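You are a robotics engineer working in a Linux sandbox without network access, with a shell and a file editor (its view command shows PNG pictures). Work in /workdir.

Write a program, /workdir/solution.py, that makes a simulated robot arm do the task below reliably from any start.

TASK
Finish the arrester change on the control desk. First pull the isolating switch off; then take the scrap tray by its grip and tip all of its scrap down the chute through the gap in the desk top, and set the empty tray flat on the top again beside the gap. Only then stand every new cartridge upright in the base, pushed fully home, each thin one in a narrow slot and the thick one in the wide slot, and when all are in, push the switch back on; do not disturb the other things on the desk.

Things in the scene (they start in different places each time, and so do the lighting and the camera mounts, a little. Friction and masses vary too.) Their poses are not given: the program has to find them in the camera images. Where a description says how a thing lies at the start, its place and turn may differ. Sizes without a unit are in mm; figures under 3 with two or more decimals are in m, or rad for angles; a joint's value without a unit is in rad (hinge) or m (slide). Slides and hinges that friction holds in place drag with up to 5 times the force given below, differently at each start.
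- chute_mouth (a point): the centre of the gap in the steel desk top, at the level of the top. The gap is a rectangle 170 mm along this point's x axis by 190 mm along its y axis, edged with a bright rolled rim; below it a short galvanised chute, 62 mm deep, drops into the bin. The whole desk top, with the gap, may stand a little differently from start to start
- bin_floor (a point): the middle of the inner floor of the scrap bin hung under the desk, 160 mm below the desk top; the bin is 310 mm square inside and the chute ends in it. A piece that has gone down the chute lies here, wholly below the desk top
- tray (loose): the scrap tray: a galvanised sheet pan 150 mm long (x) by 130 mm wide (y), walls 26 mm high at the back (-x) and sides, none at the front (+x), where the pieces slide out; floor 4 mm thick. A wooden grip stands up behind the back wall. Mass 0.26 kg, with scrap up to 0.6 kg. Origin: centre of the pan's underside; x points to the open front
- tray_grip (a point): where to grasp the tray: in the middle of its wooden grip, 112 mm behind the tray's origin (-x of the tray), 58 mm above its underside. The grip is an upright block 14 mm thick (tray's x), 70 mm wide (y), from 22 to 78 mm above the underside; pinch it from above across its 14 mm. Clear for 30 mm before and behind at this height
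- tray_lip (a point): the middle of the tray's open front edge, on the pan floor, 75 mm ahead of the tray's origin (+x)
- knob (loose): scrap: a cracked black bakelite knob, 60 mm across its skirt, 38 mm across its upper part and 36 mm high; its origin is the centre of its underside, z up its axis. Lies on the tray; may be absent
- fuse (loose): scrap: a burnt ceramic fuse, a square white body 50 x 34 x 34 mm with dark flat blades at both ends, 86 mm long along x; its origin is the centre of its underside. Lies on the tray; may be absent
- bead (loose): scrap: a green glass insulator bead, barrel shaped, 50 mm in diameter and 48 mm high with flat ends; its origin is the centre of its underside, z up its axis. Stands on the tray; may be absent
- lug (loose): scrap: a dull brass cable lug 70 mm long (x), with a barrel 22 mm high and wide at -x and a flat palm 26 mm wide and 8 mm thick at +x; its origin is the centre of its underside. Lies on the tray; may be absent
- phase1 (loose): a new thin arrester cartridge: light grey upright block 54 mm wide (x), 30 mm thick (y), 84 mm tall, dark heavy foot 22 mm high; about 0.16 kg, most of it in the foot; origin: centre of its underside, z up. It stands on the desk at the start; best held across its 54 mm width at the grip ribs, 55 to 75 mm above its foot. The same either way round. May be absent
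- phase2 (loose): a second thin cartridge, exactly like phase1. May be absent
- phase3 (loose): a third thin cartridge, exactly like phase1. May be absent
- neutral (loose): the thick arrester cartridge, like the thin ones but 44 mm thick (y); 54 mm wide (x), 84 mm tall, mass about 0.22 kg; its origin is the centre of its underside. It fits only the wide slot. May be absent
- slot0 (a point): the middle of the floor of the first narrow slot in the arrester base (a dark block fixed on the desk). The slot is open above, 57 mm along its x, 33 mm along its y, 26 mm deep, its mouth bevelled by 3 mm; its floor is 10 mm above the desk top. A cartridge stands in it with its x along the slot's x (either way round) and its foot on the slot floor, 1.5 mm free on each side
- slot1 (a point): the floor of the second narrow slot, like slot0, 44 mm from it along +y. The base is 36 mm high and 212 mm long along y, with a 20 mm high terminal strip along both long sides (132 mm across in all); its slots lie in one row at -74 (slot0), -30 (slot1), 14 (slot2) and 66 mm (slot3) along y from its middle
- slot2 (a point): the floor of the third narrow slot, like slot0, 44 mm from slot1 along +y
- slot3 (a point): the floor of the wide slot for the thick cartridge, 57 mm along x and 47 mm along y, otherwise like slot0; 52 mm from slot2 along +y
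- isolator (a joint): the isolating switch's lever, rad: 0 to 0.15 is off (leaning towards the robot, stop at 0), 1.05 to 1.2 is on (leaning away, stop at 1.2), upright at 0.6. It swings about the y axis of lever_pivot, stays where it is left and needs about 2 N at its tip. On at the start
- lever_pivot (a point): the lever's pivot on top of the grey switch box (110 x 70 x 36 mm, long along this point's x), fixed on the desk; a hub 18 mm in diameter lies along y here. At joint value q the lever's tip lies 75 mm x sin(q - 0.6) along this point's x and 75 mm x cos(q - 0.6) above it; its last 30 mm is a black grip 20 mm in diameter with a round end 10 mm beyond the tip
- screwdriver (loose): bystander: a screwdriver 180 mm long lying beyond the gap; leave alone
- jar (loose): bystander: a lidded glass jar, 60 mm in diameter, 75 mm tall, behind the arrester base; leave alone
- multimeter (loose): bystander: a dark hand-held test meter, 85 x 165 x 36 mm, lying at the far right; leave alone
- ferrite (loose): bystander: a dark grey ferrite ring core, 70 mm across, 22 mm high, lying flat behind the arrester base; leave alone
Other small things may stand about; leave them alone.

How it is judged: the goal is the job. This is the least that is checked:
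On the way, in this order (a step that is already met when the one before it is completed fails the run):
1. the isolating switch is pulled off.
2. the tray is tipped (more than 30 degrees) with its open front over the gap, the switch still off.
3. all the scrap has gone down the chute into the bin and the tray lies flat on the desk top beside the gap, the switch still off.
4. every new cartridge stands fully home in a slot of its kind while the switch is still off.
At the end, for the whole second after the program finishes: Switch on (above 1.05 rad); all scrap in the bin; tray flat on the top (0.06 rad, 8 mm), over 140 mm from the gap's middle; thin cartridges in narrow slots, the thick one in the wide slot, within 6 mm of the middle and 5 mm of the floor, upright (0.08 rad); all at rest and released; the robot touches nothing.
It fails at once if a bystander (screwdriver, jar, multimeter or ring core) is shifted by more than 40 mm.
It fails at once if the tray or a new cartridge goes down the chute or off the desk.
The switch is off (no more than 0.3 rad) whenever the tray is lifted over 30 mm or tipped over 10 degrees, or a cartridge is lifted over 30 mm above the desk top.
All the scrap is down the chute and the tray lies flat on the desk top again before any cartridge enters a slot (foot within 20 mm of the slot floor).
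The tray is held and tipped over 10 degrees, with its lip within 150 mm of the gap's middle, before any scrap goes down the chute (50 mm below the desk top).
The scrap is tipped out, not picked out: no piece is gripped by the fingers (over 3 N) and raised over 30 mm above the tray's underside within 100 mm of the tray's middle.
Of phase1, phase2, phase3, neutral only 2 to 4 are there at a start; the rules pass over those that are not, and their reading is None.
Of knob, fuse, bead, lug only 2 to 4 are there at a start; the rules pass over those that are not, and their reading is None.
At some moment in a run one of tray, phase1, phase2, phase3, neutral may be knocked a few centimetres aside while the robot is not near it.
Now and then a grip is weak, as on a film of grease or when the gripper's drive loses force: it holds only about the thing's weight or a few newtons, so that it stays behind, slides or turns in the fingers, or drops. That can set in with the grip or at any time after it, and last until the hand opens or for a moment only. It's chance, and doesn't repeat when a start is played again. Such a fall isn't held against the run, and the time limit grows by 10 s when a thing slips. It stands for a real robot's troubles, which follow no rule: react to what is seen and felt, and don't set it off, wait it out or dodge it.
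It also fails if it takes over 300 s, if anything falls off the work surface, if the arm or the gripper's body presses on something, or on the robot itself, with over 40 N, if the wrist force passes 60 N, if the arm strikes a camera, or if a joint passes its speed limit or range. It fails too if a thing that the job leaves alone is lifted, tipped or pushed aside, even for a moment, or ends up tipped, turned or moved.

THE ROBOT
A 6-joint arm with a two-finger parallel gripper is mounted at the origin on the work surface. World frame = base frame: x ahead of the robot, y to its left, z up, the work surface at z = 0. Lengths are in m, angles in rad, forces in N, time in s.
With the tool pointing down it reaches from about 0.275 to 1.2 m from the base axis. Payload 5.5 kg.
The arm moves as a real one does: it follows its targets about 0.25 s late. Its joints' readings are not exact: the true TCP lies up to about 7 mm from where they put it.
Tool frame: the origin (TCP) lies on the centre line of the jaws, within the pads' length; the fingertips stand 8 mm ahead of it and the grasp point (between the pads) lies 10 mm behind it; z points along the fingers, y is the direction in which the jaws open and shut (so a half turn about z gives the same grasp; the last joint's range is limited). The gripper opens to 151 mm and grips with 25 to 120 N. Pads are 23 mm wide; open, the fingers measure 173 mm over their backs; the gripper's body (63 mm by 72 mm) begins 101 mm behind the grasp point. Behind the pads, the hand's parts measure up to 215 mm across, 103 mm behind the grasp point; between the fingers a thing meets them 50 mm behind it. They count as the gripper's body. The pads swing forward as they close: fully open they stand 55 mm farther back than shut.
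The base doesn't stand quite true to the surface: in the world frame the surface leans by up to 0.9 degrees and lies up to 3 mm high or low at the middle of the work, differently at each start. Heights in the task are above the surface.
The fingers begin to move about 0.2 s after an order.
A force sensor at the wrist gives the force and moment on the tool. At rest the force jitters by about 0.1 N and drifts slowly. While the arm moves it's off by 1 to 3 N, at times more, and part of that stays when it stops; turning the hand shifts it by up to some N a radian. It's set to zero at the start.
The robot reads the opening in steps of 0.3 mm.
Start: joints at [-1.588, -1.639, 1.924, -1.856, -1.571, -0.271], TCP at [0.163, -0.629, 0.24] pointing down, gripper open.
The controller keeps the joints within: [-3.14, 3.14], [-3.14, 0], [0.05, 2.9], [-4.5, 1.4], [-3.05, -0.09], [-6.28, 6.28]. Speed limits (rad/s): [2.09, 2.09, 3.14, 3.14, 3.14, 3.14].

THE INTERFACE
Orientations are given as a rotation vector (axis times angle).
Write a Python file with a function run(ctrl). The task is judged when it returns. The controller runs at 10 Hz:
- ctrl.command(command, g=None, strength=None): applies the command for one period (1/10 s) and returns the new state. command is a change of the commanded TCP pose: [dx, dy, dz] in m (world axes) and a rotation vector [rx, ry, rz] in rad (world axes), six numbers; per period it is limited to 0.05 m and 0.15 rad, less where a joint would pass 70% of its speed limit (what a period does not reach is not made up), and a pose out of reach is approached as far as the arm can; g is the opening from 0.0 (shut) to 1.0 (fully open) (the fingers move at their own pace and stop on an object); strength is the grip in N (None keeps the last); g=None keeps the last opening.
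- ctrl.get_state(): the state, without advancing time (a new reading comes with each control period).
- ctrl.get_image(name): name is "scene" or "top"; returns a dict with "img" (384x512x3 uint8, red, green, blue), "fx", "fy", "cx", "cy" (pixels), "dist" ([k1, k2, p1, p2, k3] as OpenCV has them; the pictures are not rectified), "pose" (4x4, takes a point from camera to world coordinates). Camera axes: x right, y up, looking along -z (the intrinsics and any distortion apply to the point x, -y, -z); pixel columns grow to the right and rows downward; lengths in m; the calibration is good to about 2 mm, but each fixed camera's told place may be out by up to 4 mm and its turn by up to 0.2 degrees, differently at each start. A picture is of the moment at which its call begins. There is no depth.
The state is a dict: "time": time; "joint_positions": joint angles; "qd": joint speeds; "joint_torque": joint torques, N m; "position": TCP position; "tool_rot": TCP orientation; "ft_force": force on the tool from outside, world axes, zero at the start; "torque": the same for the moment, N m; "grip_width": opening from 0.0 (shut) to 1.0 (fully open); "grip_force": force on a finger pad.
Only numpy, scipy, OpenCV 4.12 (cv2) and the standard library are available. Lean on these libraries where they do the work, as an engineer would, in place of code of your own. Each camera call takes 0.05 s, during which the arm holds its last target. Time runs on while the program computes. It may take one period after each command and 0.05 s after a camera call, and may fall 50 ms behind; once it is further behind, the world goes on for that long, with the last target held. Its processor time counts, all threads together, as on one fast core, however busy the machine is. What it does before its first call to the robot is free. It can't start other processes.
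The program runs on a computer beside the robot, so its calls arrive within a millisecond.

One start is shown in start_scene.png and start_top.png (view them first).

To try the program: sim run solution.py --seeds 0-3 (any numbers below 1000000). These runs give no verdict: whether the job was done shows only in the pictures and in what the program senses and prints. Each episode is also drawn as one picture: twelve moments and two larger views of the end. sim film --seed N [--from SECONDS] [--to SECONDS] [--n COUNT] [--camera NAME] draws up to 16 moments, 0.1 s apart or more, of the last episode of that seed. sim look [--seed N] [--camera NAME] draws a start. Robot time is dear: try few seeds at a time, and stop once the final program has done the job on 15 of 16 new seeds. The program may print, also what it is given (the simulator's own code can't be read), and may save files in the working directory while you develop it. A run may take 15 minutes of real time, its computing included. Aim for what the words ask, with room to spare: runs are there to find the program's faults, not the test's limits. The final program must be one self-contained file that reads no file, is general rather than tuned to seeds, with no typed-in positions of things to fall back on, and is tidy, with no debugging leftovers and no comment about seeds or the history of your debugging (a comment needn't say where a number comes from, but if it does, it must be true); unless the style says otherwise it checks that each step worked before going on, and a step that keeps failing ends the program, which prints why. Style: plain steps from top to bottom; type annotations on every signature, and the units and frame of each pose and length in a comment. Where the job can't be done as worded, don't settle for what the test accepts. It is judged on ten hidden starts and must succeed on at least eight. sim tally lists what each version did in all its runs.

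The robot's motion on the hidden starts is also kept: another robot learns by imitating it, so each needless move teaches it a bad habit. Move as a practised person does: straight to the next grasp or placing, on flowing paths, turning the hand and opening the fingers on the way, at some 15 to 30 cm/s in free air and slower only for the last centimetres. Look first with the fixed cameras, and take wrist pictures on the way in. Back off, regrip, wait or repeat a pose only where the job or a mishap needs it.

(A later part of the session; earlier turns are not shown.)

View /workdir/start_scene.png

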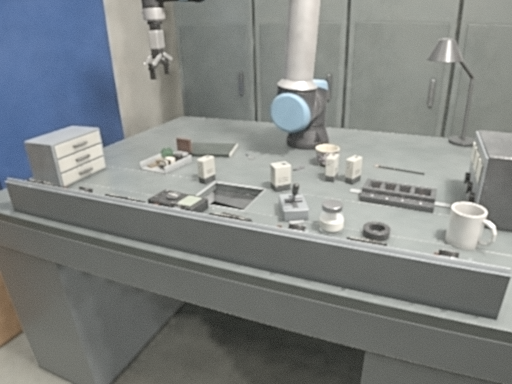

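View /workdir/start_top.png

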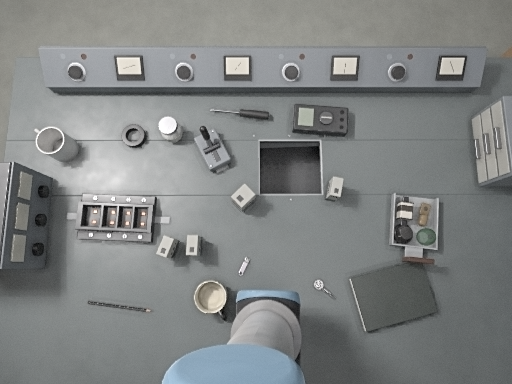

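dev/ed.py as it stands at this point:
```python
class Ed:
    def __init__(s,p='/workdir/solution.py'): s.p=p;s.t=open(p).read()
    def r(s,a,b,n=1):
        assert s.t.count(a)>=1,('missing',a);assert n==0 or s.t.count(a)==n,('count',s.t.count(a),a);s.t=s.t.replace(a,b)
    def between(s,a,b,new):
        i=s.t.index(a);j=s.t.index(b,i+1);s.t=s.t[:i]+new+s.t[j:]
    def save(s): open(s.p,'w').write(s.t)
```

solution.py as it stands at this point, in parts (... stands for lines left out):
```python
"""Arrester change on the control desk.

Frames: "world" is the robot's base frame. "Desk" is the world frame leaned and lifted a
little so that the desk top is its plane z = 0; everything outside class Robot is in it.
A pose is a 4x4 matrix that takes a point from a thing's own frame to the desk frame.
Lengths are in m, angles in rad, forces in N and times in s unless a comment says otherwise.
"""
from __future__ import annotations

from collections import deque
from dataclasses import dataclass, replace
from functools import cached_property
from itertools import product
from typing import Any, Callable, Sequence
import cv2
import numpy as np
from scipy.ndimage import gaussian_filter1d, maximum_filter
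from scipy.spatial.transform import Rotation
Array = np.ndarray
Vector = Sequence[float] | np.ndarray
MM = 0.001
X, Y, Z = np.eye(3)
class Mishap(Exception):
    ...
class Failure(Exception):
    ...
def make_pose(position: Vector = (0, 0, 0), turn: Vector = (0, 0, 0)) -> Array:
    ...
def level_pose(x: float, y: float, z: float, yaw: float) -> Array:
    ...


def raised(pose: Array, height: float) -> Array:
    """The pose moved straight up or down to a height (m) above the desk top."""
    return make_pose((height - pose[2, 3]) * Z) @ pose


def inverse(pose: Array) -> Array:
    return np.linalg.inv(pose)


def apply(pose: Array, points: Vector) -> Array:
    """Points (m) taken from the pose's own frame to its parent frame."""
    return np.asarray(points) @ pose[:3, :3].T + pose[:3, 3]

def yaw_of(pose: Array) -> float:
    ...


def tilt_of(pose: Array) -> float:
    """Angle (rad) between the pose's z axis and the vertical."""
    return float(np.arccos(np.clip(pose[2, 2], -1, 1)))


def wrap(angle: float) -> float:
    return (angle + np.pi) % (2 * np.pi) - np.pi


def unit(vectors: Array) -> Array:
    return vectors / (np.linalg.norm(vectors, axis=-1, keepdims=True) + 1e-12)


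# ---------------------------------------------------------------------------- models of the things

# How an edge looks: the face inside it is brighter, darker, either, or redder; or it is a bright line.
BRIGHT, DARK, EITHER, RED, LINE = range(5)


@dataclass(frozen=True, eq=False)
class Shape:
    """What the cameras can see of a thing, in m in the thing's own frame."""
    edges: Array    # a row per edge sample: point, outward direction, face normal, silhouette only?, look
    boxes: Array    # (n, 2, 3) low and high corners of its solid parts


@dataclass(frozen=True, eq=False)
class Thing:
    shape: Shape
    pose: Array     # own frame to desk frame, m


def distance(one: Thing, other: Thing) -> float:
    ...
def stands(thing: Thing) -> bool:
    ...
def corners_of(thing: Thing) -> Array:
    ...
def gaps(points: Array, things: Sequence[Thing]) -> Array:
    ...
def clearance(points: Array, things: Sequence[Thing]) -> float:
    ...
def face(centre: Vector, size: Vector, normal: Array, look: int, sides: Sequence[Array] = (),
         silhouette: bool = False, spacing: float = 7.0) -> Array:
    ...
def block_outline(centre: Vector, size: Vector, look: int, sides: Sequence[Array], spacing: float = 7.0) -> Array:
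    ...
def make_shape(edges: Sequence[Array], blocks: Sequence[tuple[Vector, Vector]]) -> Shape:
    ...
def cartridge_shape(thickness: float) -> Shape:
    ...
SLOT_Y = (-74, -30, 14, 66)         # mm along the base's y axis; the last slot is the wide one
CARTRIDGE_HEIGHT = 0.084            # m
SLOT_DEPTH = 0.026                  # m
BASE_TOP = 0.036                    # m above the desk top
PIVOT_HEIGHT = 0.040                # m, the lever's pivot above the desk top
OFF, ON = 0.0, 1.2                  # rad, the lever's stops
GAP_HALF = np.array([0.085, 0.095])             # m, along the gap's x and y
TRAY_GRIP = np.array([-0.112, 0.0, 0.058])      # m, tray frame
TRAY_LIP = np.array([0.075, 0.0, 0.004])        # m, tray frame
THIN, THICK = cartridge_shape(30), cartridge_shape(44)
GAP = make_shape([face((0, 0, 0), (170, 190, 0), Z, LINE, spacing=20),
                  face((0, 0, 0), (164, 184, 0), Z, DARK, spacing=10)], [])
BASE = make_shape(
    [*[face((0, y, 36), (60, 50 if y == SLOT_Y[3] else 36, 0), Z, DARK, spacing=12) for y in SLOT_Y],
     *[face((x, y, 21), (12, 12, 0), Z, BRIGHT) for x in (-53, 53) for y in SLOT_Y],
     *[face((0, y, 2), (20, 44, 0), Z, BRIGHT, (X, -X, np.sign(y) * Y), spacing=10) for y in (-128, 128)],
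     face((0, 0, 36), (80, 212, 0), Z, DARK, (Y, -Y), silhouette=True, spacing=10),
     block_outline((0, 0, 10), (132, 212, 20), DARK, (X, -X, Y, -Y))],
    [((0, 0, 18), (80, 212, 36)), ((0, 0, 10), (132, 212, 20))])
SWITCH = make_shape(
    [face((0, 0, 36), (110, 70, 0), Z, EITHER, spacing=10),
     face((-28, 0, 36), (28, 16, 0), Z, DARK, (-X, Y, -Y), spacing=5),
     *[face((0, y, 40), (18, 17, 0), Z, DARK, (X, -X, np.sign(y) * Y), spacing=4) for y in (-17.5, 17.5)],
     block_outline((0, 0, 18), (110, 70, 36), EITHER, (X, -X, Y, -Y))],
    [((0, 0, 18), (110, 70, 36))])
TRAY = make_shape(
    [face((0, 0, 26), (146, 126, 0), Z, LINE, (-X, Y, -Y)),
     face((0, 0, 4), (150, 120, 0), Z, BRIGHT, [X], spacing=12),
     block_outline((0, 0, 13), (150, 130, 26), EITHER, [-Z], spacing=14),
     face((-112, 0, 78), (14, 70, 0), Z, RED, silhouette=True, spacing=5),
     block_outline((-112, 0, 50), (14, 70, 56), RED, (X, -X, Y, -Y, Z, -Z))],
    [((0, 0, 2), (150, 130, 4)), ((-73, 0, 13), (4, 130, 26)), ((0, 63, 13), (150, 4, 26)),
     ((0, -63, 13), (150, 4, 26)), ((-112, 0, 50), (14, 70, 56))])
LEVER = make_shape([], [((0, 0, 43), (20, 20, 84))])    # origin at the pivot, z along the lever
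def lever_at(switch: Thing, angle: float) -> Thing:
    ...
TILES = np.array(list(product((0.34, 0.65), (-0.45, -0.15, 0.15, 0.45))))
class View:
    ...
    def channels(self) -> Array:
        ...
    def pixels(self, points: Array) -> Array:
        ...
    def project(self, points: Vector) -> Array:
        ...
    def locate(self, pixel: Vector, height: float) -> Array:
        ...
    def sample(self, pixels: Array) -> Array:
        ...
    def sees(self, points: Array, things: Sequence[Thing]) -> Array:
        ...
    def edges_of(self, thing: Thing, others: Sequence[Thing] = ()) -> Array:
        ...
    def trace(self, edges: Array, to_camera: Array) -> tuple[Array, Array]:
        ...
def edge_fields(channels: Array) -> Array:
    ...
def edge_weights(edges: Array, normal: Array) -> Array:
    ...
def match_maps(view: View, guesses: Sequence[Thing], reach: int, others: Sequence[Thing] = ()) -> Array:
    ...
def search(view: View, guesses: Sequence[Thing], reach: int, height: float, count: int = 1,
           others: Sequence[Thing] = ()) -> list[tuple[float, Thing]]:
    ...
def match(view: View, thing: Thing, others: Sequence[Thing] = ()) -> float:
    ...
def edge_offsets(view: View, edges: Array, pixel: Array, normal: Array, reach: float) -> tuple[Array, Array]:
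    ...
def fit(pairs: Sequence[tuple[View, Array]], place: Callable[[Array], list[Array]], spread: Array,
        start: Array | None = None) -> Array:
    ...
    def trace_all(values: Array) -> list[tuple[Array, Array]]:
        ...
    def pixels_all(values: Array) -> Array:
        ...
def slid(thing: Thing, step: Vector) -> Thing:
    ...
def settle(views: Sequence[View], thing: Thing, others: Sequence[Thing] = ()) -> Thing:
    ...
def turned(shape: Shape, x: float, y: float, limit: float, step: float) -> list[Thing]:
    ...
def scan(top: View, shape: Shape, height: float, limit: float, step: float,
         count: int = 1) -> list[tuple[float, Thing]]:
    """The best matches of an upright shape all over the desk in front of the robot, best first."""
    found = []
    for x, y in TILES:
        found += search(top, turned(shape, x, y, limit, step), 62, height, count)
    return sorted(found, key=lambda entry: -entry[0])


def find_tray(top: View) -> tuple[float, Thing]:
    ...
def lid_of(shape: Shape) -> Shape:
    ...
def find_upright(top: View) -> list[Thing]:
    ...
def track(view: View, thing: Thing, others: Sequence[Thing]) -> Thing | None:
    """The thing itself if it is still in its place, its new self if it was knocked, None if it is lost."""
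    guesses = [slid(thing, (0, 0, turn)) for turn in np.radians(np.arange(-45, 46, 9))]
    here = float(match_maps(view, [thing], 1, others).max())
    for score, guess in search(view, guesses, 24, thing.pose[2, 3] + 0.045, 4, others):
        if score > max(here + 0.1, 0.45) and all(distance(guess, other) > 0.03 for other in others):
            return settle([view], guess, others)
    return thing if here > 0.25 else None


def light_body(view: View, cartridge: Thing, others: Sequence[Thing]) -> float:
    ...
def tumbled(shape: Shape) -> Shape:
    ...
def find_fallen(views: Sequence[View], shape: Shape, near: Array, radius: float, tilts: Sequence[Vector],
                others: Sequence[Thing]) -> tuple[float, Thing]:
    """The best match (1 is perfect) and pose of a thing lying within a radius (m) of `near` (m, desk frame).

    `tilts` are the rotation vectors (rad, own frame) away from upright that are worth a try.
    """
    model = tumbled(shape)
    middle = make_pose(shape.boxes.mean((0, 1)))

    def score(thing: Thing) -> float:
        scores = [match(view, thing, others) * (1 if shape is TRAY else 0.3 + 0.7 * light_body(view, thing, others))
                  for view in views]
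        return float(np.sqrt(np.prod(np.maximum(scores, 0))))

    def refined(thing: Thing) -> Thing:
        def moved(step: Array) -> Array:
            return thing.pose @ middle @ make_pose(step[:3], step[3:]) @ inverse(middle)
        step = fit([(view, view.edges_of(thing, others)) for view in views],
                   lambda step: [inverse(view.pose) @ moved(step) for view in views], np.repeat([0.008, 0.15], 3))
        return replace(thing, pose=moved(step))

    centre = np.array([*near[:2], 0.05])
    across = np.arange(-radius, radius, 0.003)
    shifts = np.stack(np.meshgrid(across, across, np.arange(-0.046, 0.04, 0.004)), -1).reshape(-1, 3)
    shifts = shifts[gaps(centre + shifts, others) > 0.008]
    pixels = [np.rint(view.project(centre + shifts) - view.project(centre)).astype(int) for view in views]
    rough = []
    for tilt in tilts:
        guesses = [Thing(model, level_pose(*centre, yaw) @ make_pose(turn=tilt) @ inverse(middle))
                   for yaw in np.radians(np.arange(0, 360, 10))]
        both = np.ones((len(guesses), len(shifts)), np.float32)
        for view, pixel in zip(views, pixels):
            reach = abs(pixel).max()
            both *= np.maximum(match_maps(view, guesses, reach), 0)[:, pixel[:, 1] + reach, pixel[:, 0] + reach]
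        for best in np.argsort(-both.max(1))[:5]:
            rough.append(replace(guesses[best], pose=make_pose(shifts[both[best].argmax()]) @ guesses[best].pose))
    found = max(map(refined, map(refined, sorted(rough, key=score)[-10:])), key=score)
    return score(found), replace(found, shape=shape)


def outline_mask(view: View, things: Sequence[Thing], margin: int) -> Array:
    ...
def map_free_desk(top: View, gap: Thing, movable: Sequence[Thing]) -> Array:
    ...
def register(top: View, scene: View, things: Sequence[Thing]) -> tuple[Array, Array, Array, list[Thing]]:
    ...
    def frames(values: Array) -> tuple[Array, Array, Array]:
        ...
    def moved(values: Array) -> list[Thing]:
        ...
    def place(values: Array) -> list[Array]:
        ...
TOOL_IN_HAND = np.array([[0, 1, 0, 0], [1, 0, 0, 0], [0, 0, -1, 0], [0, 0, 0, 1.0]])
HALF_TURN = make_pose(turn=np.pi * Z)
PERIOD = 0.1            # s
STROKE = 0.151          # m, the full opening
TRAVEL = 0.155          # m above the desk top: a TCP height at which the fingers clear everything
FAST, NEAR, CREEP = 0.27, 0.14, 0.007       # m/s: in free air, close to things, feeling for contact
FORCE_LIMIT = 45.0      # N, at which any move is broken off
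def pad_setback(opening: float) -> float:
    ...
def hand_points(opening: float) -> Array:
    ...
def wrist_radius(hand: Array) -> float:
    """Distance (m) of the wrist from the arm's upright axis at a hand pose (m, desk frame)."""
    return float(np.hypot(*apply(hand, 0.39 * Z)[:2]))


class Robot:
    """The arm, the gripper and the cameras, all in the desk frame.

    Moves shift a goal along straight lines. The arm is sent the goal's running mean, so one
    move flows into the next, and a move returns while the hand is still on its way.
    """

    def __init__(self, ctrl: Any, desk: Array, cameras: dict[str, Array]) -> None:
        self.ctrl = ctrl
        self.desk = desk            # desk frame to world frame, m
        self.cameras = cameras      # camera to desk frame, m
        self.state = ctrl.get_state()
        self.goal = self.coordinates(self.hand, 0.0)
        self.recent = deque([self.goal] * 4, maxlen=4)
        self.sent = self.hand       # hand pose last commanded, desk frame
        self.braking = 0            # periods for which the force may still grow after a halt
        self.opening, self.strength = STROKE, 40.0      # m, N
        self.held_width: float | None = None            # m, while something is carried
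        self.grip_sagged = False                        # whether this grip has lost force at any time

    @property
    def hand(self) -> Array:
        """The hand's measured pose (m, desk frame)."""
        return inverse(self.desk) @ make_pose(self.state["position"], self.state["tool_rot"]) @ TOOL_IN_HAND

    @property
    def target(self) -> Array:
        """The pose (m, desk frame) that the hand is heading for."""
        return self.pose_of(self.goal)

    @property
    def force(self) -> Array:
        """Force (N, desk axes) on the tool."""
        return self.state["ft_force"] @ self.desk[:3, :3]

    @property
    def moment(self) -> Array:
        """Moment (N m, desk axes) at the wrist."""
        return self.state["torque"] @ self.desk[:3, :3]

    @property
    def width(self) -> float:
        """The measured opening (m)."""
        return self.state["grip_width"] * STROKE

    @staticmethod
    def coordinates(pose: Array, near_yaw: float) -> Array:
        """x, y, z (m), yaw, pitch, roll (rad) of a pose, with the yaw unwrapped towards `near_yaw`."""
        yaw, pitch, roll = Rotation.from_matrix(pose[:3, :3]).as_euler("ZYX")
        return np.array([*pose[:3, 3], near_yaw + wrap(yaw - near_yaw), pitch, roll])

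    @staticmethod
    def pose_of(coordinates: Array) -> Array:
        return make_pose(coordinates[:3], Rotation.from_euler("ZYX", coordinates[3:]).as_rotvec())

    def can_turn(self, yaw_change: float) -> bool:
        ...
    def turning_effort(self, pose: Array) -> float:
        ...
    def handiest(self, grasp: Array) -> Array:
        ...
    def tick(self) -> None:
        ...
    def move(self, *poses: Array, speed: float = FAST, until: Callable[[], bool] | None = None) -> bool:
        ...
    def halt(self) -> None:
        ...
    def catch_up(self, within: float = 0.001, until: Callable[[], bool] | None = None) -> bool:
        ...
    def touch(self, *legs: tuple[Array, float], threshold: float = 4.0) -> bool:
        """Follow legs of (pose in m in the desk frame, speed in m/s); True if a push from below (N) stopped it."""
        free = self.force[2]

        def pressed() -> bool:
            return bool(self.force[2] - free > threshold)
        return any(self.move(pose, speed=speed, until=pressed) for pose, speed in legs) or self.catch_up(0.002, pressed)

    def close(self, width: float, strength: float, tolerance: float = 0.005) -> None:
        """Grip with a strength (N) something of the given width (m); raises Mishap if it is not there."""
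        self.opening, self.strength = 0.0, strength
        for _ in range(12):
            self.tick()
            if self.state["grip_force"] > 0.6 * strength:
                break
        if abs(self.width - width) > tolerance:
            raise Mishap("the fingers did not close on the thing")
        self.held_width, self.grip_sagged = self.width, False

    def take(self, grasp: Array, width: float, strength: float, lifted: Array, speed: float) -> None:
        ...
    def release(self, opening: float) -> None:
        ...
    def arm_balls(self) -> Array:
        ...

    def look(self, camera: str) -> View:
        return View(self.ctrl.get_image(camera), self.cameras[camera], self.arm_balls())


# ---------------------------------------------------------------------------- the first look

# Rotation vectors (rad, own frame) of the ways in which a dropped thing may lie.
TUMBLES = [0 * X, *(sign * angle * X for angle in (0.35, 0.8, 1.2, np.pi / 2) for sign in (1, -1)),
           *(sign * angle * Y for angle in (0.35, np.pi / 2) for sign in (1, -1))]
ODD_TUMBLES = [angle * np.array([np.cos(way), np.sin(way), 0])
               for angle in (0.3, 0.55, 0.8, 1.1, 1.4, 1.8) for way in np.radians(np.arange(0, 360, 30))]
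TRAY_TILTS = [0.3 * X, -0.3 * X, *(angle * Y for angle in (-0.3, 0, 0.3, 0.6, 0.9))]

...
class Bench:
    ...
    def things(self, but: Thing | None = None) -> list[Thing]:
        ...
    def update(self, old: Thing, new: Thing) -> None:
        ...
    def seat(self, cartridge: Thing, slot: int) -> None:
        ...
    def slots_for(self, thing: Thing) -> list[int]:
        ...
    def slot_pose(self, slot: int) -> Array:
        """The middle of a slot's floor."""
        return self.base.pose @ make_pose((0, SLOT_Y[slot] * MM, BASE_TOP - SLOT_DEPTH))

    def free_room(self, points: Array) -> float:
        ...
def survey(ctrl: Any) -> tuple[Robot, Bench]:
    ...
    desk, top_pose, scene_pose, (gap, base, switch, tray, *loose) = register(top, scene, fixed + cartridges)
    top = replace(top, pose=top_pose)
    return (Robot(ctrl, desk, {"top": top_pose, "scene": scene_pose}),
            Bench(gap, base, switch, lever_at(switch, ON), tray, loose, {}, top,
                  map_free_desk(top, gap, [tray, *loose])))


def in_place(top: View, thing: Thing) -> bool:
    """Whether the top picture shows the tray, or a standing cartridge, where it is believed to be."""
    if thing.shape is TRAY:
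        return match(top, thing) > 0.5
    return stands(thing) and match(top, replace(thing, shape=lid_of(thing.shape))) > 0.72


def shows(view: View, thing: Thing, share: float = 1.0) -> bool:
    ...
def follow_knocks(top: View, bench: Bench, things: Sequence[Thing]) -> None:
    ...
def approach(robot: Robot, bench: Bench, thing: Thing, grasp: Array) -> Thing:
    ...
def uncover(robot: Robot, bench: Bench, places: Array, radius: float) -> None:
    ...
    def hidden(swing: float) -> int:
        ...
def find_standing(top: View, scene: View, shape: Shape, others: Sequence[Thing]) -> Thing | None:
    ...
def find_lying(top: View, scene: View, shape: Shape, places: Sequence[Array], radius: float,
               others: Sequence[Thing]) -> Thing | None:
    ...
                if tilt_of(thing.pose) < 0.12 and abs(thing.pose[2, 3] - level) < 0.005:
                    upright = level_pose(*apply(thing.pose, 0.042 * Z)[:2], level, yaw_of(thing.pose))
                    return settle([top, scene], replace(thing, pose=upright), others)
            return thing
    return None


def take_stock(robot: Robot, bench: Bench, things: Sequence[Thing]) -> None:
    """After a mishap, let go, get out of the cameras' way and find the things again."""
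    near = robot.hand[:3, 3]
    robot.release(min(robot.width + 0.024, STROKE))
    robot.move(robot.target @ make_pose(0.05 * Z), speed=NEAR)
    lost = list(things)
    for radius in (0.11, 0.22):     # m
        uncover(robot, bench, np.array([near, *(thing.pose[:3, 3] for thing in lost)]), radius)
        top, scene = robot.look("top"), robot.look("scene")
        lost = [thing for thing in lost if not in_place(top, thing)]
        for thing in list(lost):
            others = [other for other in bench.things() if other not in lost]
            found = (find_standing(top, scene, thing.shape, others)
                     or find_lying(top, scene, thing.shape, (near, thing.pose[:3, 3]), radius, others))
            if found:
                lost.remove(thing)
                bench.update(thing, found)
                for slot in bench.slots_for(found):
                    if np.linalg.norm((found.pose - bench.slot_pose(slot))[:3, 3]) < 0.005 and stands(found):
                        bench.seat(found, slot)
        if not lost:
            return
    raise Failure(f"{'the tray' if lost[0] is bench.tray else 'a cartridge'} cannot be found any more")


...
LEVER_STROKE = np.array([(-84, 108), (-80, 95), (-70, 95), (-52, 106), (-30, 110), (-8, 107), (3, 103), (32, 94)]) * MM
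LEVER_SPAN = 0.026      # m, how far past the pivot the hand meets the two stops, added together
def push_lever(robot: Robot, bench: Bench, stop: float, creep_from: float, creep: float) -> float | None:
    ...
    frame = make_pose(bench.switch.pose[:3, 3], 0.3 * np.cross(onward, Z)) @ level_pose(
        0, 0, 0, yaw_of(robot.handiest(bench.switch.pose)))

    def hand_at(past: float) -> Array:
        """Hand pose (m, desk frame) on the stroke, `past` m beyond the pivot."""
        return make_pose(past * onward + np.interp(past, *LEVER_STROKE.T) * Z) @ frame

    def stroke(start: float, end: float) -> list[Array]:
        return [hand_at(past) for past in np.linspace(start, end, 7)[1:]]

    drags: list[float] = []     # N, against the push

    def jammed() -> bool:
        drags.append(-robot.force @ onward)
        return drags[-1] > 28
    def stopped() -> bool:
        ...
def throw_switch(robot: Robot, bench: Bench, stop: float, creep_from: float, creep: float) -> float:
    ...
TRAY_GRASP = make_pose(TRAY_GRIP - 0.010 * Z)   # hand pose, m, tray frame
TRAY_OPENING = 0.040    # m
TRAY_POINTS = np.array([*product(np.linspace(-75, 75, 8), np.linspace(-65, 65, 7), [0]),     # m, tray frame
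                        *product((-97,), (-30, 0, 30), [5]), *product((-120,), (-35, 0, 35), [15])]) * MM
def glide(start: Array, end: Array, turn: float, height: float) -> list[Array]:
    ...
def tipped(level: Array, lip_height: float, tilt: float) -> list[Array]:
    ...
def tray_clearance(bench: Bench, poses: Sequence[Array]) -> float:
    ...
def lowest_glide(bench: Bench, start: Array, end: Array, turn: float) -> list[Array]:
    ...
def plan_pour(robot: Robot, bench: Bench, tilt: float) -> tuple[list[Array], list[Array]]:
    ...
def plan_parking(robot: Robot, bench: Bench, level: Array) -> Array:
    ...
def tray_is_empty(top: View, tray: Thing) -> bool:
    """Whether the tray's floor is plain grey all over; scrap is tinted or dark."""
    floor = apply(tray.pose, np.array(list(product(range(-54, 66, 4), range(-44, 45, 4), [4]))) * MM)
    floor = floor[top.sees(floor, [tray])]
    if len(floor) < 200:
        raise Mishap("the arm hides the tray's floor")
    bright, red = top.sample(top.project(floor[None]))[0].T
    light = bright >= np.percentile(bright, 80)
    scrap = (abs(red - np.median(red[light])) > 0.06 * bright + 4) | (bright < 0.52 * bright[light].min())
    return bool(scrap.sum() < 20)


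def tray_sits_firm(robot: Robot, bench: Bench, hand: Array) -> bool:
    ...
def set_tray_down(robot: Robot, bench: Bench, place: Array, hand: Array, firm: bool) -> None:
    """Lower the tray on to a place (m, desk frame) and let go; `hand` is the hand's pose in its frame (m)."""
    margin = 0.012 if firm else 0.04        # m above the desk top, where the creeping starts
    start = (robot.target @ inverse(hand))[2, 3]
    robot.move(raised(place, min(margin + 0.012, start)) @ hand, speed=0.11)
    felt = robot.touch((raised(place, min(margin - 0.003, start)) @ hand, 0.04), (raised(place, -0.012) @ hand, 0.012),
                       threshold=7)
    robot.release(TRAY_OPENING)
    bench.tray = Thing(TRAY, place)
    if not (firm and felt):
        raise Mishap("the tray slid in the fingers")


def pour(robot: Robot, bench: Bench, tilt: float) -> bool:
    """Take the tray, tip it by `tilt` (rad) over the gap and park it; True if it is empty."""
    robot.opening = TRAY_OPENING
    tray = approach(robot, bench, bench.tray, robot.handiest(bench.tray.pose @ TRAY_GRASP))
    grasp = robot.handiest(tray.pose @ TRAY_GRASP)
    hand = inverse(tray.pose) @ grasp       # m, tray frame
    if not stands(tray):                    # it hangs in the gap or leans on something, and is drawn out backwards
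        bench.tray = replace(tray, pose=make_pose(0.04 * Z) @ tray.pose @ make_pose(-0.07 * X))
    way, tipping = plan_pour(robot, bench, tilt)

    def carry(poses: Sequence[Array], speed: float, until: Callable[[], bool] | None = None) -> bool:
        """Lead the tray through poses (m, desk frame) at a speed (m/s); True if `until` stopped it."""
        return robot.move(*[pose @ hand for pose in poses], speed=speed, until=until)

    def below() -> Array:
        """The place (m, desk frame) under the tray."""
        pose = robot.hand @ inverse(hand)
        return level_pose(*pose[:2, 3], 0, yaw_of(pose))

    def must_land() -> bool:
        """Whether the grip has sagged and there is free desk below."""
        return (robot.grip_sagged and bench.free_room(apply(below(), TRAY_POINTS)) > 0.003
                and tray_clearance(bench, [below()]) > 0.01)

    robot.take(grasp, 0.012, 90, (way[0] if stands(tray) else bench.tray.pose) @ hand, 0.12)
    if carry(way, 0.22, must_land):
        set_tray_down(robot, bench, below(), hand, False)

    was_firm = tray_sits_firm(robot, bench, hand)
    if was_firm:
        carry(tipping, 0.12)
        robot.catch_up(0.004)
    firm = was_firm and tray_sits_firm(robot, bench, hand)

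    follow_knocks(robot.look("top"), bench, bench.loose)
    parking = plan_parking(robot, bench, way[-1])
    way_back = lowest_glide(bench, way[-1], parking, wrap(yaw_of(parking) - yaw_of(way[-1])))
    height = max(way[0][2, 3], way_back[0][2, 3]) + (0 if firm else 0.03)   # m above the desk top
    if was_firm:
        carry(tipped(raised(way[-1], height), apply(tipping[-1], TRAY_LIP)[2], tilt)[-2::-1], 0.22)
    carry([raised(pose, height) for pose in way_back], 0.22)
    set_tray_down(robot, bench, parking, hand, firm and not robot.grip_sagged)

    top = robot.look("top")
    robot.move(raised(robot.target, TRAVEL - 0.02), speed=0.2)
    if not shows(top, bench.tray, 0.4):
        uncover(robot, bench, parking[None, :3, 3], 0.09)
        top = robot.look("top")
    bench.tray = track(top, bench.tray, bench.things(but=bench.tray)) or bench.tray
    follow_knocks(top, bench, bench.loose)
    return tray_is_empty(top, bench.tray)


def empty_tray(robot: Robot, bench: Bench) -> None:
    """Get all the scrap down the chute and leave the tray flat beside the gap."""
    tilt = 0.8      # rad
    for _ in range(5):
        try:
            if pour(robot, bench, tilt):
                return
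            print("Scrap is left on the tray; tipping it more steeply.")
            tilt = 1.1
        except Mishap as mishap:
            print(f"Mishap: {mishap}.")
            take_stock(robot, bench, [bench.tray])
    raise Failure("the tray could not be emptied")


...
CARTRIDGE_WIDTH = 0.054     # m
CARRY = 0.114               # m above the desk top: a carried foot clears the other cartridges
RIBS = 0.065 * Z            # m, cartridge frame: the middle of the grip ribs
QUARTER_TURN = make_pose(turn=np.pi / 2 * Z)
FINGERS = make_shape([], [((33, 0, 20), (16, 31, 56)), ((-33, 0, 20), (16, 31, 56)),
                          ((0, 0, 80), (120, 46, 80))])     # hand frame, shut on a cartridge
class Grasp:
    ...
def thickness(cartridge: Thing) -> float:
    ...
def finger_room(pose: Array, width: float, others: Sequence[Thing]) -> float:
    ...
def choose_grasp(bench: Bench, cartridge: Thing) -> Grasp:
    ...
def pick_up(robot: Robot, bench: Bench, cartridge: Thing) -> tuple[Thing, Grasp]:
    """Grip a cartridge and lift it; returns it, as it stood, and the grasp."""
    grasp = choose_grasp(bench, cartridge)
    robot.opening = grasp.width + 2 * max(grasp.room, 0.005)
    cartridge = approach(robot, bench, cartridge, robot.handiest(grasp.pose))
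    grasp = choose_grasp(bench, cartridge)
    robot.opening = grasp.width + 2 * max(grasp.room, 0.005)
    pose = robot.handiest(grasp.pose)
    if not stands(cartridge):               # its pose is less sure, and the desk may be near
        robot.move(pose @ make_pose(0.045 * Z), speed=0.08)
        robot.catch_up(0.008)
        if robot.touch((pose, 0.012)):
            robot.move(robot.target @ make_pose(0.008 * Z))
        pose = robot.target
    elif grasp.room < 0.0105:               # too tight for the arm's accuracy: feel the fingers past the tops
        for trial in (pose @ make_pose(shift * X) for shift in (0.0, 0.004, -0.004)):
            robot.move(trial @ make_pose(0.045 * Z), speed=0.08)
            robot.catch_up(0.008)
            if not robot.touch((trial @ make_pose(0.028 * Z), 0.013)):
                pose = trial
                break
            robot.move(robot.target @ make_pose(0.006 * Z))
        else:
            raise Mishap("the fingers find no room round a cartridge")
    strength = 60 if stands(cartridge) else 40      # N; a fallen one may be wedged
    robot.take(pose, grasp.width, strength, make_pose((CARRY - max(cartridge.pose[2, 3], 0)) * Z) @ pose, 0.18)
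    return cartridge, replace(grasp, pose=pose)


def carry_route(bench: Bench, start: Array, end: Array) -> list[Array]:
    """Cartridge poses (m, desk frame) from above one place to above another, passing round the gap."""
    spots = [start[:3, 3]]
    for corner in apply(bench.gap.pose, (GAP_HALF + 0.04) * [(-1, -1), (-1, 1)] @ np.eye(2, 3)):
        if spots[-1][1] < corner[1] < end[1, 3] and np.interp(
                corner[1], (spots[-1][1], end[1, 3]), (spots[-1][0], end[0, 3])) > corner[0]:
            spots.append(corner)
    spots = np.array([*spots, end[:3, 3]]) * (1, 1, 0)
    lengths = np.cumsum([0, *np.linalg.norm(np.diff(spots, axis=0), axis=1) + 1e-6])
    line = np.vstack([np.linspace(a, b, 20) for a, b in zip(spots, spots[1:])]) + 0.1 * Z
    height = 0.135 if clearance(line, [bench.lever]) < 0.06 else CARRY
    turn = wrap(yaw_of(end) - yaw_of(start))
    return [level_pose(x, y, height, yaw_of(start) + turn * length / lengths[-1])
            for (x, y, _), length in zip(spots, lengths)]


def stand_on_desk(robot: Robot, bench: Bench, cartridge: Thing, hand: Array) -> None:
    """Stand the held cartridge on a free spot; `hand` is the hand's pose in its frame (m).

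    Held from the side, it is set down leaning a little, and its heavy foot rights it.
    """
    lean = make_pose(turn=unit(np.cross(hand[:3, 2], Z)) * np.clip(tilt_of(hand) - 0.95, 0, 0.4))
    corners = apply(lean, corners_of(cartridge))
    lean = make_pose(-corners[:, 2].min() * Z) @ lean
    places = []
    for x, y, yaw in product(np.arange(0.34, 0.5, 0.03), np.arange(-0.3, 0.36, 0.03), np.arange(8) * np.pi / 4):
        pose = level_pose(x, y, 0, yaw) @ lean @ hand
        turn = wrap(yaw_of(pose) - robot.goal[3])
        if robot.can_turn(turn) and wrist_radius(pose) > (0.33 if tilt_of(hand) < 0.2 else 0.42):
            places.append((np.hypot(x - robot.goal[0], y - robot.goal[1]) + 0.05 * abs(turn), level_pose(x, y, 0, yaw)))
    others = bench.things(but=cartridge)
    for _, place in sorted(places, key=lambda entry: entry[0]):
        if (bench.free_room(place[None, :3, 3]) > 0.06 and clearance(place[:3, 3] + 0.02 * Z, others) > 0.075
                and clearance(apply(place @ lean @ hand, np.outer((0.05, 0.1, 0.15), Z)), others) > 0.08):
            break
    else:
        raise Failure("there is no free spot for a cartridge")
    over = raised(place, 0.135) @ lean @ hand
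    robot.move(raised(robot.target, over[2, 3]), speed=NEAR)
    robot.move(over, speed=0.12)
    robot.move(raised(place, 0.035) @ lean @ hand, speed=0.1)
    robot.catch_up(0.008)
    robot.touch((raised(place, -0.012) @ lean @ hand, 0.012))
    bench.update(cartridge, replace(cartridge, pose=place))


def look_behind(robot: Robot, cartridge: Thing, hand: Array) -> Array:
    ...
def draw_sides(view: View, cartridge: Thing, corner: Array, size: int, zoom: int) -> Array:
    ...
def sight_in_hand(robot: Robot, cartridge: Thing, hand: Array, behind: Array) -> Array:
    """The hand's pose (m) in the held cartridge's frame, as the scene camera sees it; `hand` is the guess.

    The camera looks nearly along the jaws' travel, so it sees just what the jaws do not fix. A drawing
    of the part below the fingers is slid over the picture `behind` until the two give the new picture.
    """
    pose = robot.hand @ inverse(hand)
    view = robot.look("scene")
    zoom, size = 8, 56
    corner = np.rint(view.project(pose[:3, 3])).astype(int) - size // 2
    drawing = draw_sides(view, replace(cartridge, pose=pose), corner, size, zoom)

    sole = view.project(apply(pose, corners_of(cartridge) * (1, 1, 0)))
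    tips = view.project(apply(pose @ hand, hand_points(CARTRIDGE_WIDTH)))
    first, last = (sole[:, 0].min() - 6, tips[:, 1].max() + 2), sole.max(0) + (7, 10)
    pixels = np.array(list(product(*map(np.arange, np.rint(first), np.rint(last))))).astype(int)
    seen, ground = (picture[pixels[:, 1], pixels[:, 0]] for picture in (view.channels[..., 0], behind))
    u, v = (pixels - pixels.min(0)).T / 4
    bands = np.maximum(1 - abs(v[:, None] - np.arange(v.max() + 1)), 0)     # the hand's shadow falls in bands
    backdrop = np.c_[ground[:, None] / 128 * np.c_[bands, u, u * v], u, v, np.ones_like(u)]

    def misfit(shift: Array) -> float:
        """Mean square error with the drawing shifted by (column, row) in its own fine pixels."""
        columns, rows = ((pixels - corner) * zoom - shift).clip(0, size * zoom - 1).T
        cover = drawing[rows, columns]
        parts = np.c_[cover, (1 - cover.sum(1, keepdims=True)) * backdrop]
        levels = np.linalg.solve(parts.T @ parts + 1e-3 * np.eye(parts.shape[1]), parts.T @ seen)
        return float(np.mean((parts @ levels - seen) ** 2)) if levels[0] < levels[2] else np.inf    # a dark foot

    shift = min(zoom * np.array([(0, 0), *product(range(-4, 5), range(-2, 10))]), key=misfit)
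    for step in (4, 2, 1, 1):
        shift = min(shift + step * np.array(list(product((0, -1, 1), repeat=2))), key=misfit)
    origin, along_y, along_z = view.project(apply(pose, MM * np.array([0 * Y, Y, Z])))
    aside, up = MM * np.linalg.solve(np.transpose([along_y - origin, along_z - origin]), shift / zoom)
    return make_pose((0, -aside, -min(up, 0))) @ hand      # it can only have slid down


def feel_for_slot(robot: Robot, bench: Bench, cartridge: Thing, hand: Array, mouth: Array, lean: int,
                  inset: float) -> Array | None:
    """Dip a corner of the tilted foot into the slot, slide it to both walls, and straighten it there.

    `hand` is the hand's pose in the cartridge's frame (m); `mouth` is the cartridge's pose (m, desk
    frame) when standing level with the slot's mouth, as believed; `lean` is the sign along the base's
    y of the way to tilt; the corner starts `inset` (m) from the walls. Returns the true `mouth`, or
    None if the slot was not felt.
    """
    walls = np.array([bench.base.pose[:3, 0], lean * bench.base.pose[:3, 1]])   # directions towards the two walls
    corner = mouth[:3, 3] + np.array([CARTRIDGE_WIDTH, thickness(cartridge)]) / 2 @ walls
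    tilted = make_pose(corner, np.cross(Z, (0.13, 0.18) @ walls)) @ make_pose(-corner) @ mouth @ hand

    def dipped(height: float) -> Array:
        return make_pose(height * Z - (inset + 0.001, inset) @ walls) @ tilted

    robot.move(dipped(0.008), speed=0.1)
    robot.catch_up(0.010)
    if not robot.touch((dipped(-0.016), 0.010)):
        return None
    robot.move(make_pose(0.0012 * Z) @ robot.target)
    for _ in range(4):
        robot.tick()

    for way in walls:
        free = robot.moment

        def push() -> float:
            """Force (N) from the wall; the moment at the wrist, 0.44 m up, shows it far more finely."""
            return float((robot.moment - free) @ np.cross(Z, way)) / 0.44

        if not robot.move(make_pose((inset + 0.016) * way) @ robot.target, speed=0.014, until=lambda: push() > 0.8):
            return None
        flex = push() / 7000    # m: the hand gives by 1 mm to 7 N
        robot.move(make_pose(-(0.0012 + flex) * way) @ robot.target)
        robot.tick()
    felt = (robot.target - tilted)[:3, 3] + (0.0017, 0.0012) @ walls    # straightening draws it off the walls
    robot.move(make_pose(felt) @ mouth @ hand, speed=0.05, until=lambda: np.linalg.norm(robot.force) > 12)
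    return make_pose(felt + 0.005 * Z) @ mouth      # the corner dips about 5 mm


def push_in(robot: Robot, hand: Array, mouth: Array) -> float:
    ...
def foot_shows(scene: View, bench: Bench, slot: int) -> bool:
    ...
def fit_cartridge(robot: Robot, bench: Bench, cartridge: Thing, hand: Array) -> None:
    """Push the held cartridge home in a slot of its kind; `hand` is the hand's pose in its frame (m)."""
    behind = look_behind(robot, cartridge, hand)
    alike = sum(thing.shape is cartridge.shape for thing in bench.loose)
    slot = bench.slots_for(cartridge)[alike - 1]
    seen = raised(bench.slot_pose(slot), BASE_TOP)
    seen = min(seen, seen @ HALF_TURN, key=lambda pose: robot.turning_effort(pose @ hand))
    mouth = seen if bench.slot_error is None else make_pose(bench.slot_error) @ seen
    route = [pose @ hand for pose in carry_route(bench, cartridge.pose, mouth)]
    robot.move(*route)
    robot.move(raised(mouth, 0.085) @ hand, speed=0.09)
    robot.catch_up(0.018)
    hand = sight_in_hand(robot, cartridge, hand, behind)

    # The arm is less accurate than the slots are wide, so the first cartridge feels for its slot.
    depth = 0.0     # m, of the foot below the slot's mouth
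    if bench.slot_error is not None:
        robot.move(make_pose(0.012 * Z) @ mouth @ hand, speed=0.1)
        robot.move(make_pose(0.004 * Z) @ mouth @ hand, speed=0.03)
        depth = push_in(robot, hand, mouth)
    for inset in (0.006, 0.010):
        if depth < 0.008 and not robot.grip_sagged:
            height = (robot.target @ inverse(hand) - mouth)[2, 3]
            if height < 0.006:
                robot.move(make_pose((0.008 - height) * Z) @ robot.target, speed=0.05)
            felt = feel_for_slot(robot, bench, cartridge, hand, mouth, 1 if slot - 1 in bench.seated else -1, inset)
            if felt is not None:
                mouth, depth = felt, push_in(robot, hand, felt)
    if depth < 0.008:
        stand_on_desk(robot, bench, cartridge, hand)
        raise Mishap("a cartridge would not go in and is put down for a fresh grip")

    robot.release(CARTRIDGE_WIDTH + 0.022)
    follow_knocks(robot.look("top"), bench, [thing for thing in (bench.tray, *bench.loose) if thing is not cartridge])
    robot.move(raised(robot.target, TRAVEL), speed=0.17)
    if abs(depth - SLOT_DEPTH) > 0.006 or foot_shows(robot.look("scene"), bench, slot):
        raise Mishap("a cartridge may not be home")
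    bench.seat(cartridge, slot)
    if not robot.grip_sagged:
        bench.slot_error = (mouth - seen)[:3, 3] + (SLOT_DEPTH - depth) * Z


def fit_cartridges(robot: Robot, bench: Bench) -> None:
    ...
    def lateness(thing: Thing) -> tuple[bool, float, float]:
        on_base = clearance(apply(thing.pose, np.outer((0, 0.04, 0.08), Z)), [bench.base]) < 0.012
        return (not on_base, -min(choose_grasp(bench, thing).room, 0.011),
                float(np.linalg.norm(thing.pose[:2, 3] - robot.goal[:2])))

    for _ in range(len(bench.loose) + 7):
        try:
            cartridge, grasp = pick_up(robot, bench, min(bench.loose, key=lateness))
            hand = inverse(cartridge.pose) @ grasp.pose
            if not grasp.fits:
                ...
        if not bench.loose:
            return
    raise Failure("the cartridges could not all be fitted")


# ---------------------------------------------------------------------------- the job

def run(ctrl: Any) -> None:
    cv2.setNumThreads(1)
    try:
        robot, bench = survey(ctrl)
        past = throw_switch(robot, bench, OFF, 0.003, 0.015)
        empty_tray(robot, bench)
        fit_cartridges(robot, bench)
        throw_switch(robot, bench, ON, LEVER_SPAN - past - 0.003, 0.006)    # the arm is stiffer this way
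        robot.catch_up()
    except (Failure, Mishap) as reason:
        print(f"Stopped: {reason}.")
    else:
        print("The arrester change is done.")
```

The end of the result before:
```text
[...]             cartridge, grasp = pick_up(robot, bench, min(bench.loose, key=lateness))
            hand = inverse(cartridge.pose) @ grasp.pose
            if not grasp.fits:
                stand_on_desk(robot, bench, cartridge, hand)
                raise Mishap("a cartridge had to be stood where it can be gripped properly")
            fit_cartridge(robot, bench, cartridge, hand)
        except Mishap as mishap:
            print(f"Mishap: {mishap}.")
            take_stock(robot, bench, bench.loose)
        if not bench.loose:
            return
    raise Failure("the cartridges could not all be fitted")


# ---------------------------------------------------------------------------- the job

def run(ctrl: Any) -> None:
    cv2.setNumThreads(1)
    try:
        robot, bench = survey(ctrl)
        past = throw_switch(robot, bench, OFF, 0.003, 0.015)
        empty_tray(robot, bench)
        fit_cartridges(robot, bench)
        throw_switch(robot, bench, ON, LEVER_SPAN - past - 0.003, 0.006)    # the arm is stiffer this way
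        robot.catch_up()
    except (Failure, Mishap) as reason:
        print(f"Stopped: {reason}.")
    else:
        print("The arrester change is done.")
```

```bash
cd /workdir && python3 - <<'E'
import sys; sys.path.insert(0,'dev')
from ed import Ed
e=Ed()
e.r("search(view, guesses, 24, thing","search(view, guesses, 29, thing")
# section for mishaps
t=e.t;i=t.index("# Rotation vectors (rad, own frame) of the ways");j=t.index("@dataclass\nclass Bench")
tumbles=t[i:j];e.t=t[:i]+t[j:]
e.r("def in_place(top","# ---------------------------------------------------------------------------- knocks and mishaps\n\n"+tumbles+"def in_place(top")
e.r('''def take_stock(robot: Robot, bench: Bench, things: Sequence[Thing]) -> None:
    """After a mishap, let go, get out of the cameras' way and find the things again."""
    near = robot.hand[:3, 3]
''','''def take_stock(robot: Robot, bench: Bench, things: Sequence[Thing]) -> View:
    """After a mishap, let go, get out of the cameras' way and find the things again; returns the top picture."""
    near = robot.hand[:3, 3]        # m, desk frame
''')
e.r('''        if not lost:
            return
''','''        if not lost:
            return top
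''')
e.r('''    """Whether the tray's floor is plain grey all over; scrap is tinted or dark."""
    floor = apply(tray.pose, np.array(list(product(range(-54, 66, 4), range(-44, 45, 4), [4]))) * MM)
    floor = floor[top.sees(floor, [tray])]
    if len(floor) < 200:
        raise Mishap("the arm hides the tray's floor")
''','''    """Whether the tray's floor shows and is plain grey; scrap is tinted or dark."""
    floor = apply(tray.pose, np.array(list(product(range(-54, 66, 4), range(-44, 45, 4), [4]))) * MM)   # m, desk frame
    floor = floor[top.sees(floor, [tray])]
    if len(floor) < 200:
        return False
''')
e.r("if not shows(top, bench.tray, 0.4):","if not shows(top, bench.tray, 0.45):")
e.r('''            print("Scrap is left on the tray; tipping it more steeply.")''','''            print("The tray does not look empty; tipping it more steeply.")''')
e.r('''            take_stock(robot, bench, [bench.tray])
''','''            top = take_stock(robot, bench, [bench.tray])
            beside_gap = stands(bench.tray) and distance(bench.tray, bench.gap) > 0.22      # m
            if beside_gap and tray_is_empty(top, bench.tray):
                return
''')
e.r('''    route = [pose @ hand for pose in carry_route(bench, cartridge.pose, mouth)]
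    robot.move(*route)
    robot.move(raised(mouth, 0.085) @ hand, speed=0.09)
''','''    lean = 1 if slot - 1 in bench.seated else -1        # along the base's y, away from a seated neighbour
    aside = make_pose(0.004 * lean * bench.base.pose[:3, 1]) @ mouth
    robot.move(*[pose @ hand for pose in carry_route(bench, cartridge.pose, aside)])
    robot.move(raised(aside, 0.085) @ hand, speed=0.09)
''')
e.r("mouth, 1 if slot - 1 in bench.seated else -1, inset)","mouth, lean, inset)")
e.r('''    seen = raised(bench.slot_pose(slot), BASE_TOP)
''','''    # Cartridge poses (m, desk frame) level with the slot's mouth: as seen, as corrected by feel, and a little aside.
    seen = raised(bench.slot_pose(slot), BASE_TOP)
''')
e.r("# The arm is less accurate than the slots are wide, so the first cartridge feels for its slot.","# The arm's error is larger than the slots' play, so the first cartridge feels for its slot.")
e.r("    for inset in (0.006, 0.010):\n","    for inset in (0.006, 0.010):    # m\n")
e.r("(robot.target @ inverse(hand) - mouth)[2, 3]\n","(robot.target @ inverse(hand) - mouth)[2, 3]       # m, of the foot above the mouth\n")
e.r("@ walls    # straightening draws it off the walls","@ walls    # m, desk frame: to the slot's middle")
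e.r("# m: the hand gives by 1 mm to 7 N","# m: the hand gives by about 1 mm to 7 N")
e.r('''    corner = mouth[:3, 3] + np.array([CARTRIDGE_WIDTH, thickness(cartridge)]) / 2 @ walls
''','''    corner = mouth[:3, 3] + np.array([CARTRIDGE_WIDTH, thickness(cartridge)]) / 2 @ walls       # m, desk frame
''')
e.r('''    def dipped(height: float) -> Array:
''','''    def dipped(height: float) -> Array:
        """Hand pose (m, desk frame) with the foot's lowest corner at a height (m) above the slot's mouth."""
''')
e.r('''    """Stand the held cartridge on a free spot; `hand` is the hand's pose in its frame (m).
''','''    """Lower the held cartridge on to a free spot; `hand` is the hand's pose in its frame (m).
''')
e.r("    places = []\n    for x, y, yaw","    places = []     # effort, and the cartridge's pose (m, desk frame)\n    for x, y, yaw")
e.r('''            places.append((np.hypot(x - robot.goal[0], y - robot.goal[1]) + 0.05 * abs(turn), level_pose(x, y, 0, yaw)))
''','''            effort = np.hypot(x - robot.goal[0], y - robot.goal[1]) + 0.05 * abs(turn)
            places.append((effort, level_pose(x, y, 0, yaw)))
''')
e.r("    over = raised(place, 0.135) @ lean @ hand\n","    over = raised(place, 0.135) @ lean @ hand       # hand pose, m, desk frame\n")
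e.r("def close(self, width: float, strength: float, tolerance: float = 0.005)","def close(self, width: float, strength: float)")
e.r("abs(self.width - width) > tolerance","abs(self.width - width) > 0.005")
e.r('''    def pose_of(coordinates: Array) -> Array:
''','''    def pose_of(coordinates: Array) -> Array:
        """The pose (m, same frame) that has these coordinates."""
''')
e.r('''    def stroke(start: float, end: float) -> list[Array]:
''','''    def stroke(start: float, end: float) -> list[Array]:
        """Hand poses (m, desk frame) between two distances (m) beyond the pivot."""
''')
e.r('''        """The middle of a slot's floor."""''','''        """Pose (m, desk frame) of the middle of a slot's floor."""''')
e.r('''def inverse(pose: Array) -> Array:
''','''def inverse(pose: Array) -> Array:
    """The parent frame's pose (m) in the pose's own frame."""
''')
e.r('''def wrap(angle: float) -> float:
''','''def wrap(angle: float) -> float:
    """The angle (rad) brought into -pi to pi."""
''')
e.r('''    """The best matches of an upright shape all over the desk in front of the robot, best first."""''','''    """The best matches of an upright shape all over the desk in front of the robot, best first.

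    Most of its edges are `height` m above the desk top; `limit` and `step` are those of `turned`.
    """''')
e.r('''    middle = make_pose(shape.boxes.mean((0, 1)))
''','''    middle = make_pose(shape.boxes.mean((0, 1)))        # m, own frame
''')
e.r('''    centre = np.array([*near[:2], 0.05])
''','''    centre = np.array([*near[:2], 0.05])        # m, desk frame; its middle is tried at these shifts from here
''')
e.r("    zoom, size = 8, 56\n","    zoom, size = 8, 56      # fine pixels to a pixel; pixels\n")
e.r("    pose = robot.hand @ inverse(hand)\n    view","    pose = robot.hand @ inverse(hand)       # the cartridge's, m, desk frame\n    view")
e.r("    pose = robot.handiest(grasp.pose)\n","    pose = robot.handiest(grasp.pose)       # the hand's, m, desk frame\n")
e.r("    grasp = robot.handiest(tray.pose @ TRAY_GRASP)\n    hand = inverse(tray.pose) @ grasp       # m, tray frame","    grasp = robot.handiest(tray.pose @ TRAY_GRASP)      # hand pose, m, desk frame\n    hand = inverse(tray.pose) @ grasp                   # hand pose, m, tray frame")
e.r("            hand = inverse(cartridge.pose) @ grasp.pose\n","            hand = inverse(cartridge.pose) @ grasp.pose     # m, cartridge frame\n")
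e.r("    start = (robot.target @ inverse(hand))[2, 3]\n","    start = (robot.target @ inverse(hand))[2, 3]    # m above the desk top\n")
e.r("    spots = [start[:3, 3]]\n","    spots = [start[:3, 3]]      # m, desk frame\n")
e.r("def run(ctrl: Any) -> None:\n",'def run(ctrl: Any) -> None:\n    """Do the whole job; a step that keeps failing ends it, and the reason is printed."""\n')
e.r("past = throw_switch(robot, bench, OFF, 0.003, 0.015)","past = throw_switch(robot, bench, OFF, creep_from=0.003, creep=0.015)       # m, m/s")
e.r("throw_switch(robot, bench, ON, LEVER_SPAN - past - 0.003, 0.006)    # the arm is stiffer this way","throw_switch(robot, bench, ON, creep_from=LEVER_SPAN - past - 0.003, creep=0.006)   # this stop comes harder")
e.r('''Lengths are in m, angles in rad, forces in N and times in s unless a comment says otherwise.
''','''Lengths are in m, angles in rad, forces in N and times in s, and heights are above the desk
top, unless a comment says otherwise. The steps of the job are in run(), at the end.
''')
e.save()
E
python3 - <<'E'
import ast,re
t=open('/workdir/solution.py').read();T=ast.parse(t)
for n in ast.walk(T):
    if isinstance(n,ast.FunctionDef):
        a=[x for x in n.args.args+n.args.kwonlyargs+([n.args.vararg] if n.args.vararg else []) if x.arg!='self' and x.annotation is None]
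        if a or n.returns is None: print('unannotated',n.name)
        if len(re.findall(r'\b'+n.name+r'\b',t))<2: print('unused',n.name)
for n in T.body:
    if isinstance(n,ast.Assign):
        for x in ast.walk(n.targets[0]):
            if isinstance(x,ast.Name) and len(re.findall(r'\b'+x.id+r'\b',t))<2: print('unused',x.id)
    if isinstance(n,(ast.Import,ast.ImportFrom)):
        for a in n.names:
            if len(re.findall(r'\b'+(a.asname or a.name)+r'\b',t))<2: print('unused import',a.name)
print([i+1 for i,l in enumerate(t.split('\n')) if len(l)>120],len(t.split('\n')));print(re.findall(r'.*(?:seed|DBG|debug|open\().*',t))
E
cat > dev/t30.py <<'E'
exec(open('dev/t29.py').read().split('for s in')[0])
import copy
class Stop(Exception): pass
for s in range(48):
    r,b=survey(C2(load(s)));b.lever=lever_at(b.switch,0);r.goal[3]=yaw_of(r.handiest(b.tray.pose@TRAY_GRASP))
    b.tray=Thing(TRAY,plan_parking(r,b,plan_pour(r,b,.8)[0][-1]));r.goal[:2]=b.base.pose[:2,3];out=''
    def mv(*a,**k): raise Stop
    r.move=mv
    for sw in(0,1.2,1.57):
        try: stand_on_desk(r,b,b.loose[0],make_pose(RIBS,sw*X)@make_pose(-.014*Z))
        except Stop: out+='.'
        except Failure: out+='X'
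    print(s,out,min(round(choose_grasp(b,c).room*1e3) for c in b.loose),end=' | ')
E
python3 dev/t30.py
```

```text
unused __init__
unused import annotations
[] 1596
[]
0 ... 13 | 1 ... 13 | 2 ... 11 | 3 ... 13 | 4 ... 13 | 5 ... 13 | 6 ... 13 | 7 ... 13 | 8 ... 13 | 9 ... 13 | 10 ... 13 | 11 ... 13 | 12 ... 13 | 13 ... 13 | 14 ... 13 | 15 ... 13 | 16 ... 13 | 17 ... 13 | 18 ... 9 | 19 ... 13 | 20 ... 13 | 21 ... 13 | 22 ... 13 | 23 ... 13 | 24 ... 13 | 25 ... 13 | 26 ... 13 | 27 ... 13 | 28 ... 13 | 29 ... 11 | 30 ... 13 | 31 ... 13 | 32 ... 13 | 33 ... 13 | 34 ... 13 | 35 ... 13 | 36 ... 13 | 37 ... 13 | 38 ... 13 | 39 ... 13 | 40 ... 13 | 41 ... 13 | 42 ... 13 | 43 ... 12 | 44 ... 13 | 45 ... 13 | 46 ... 13 | 47 ... 13 |
```

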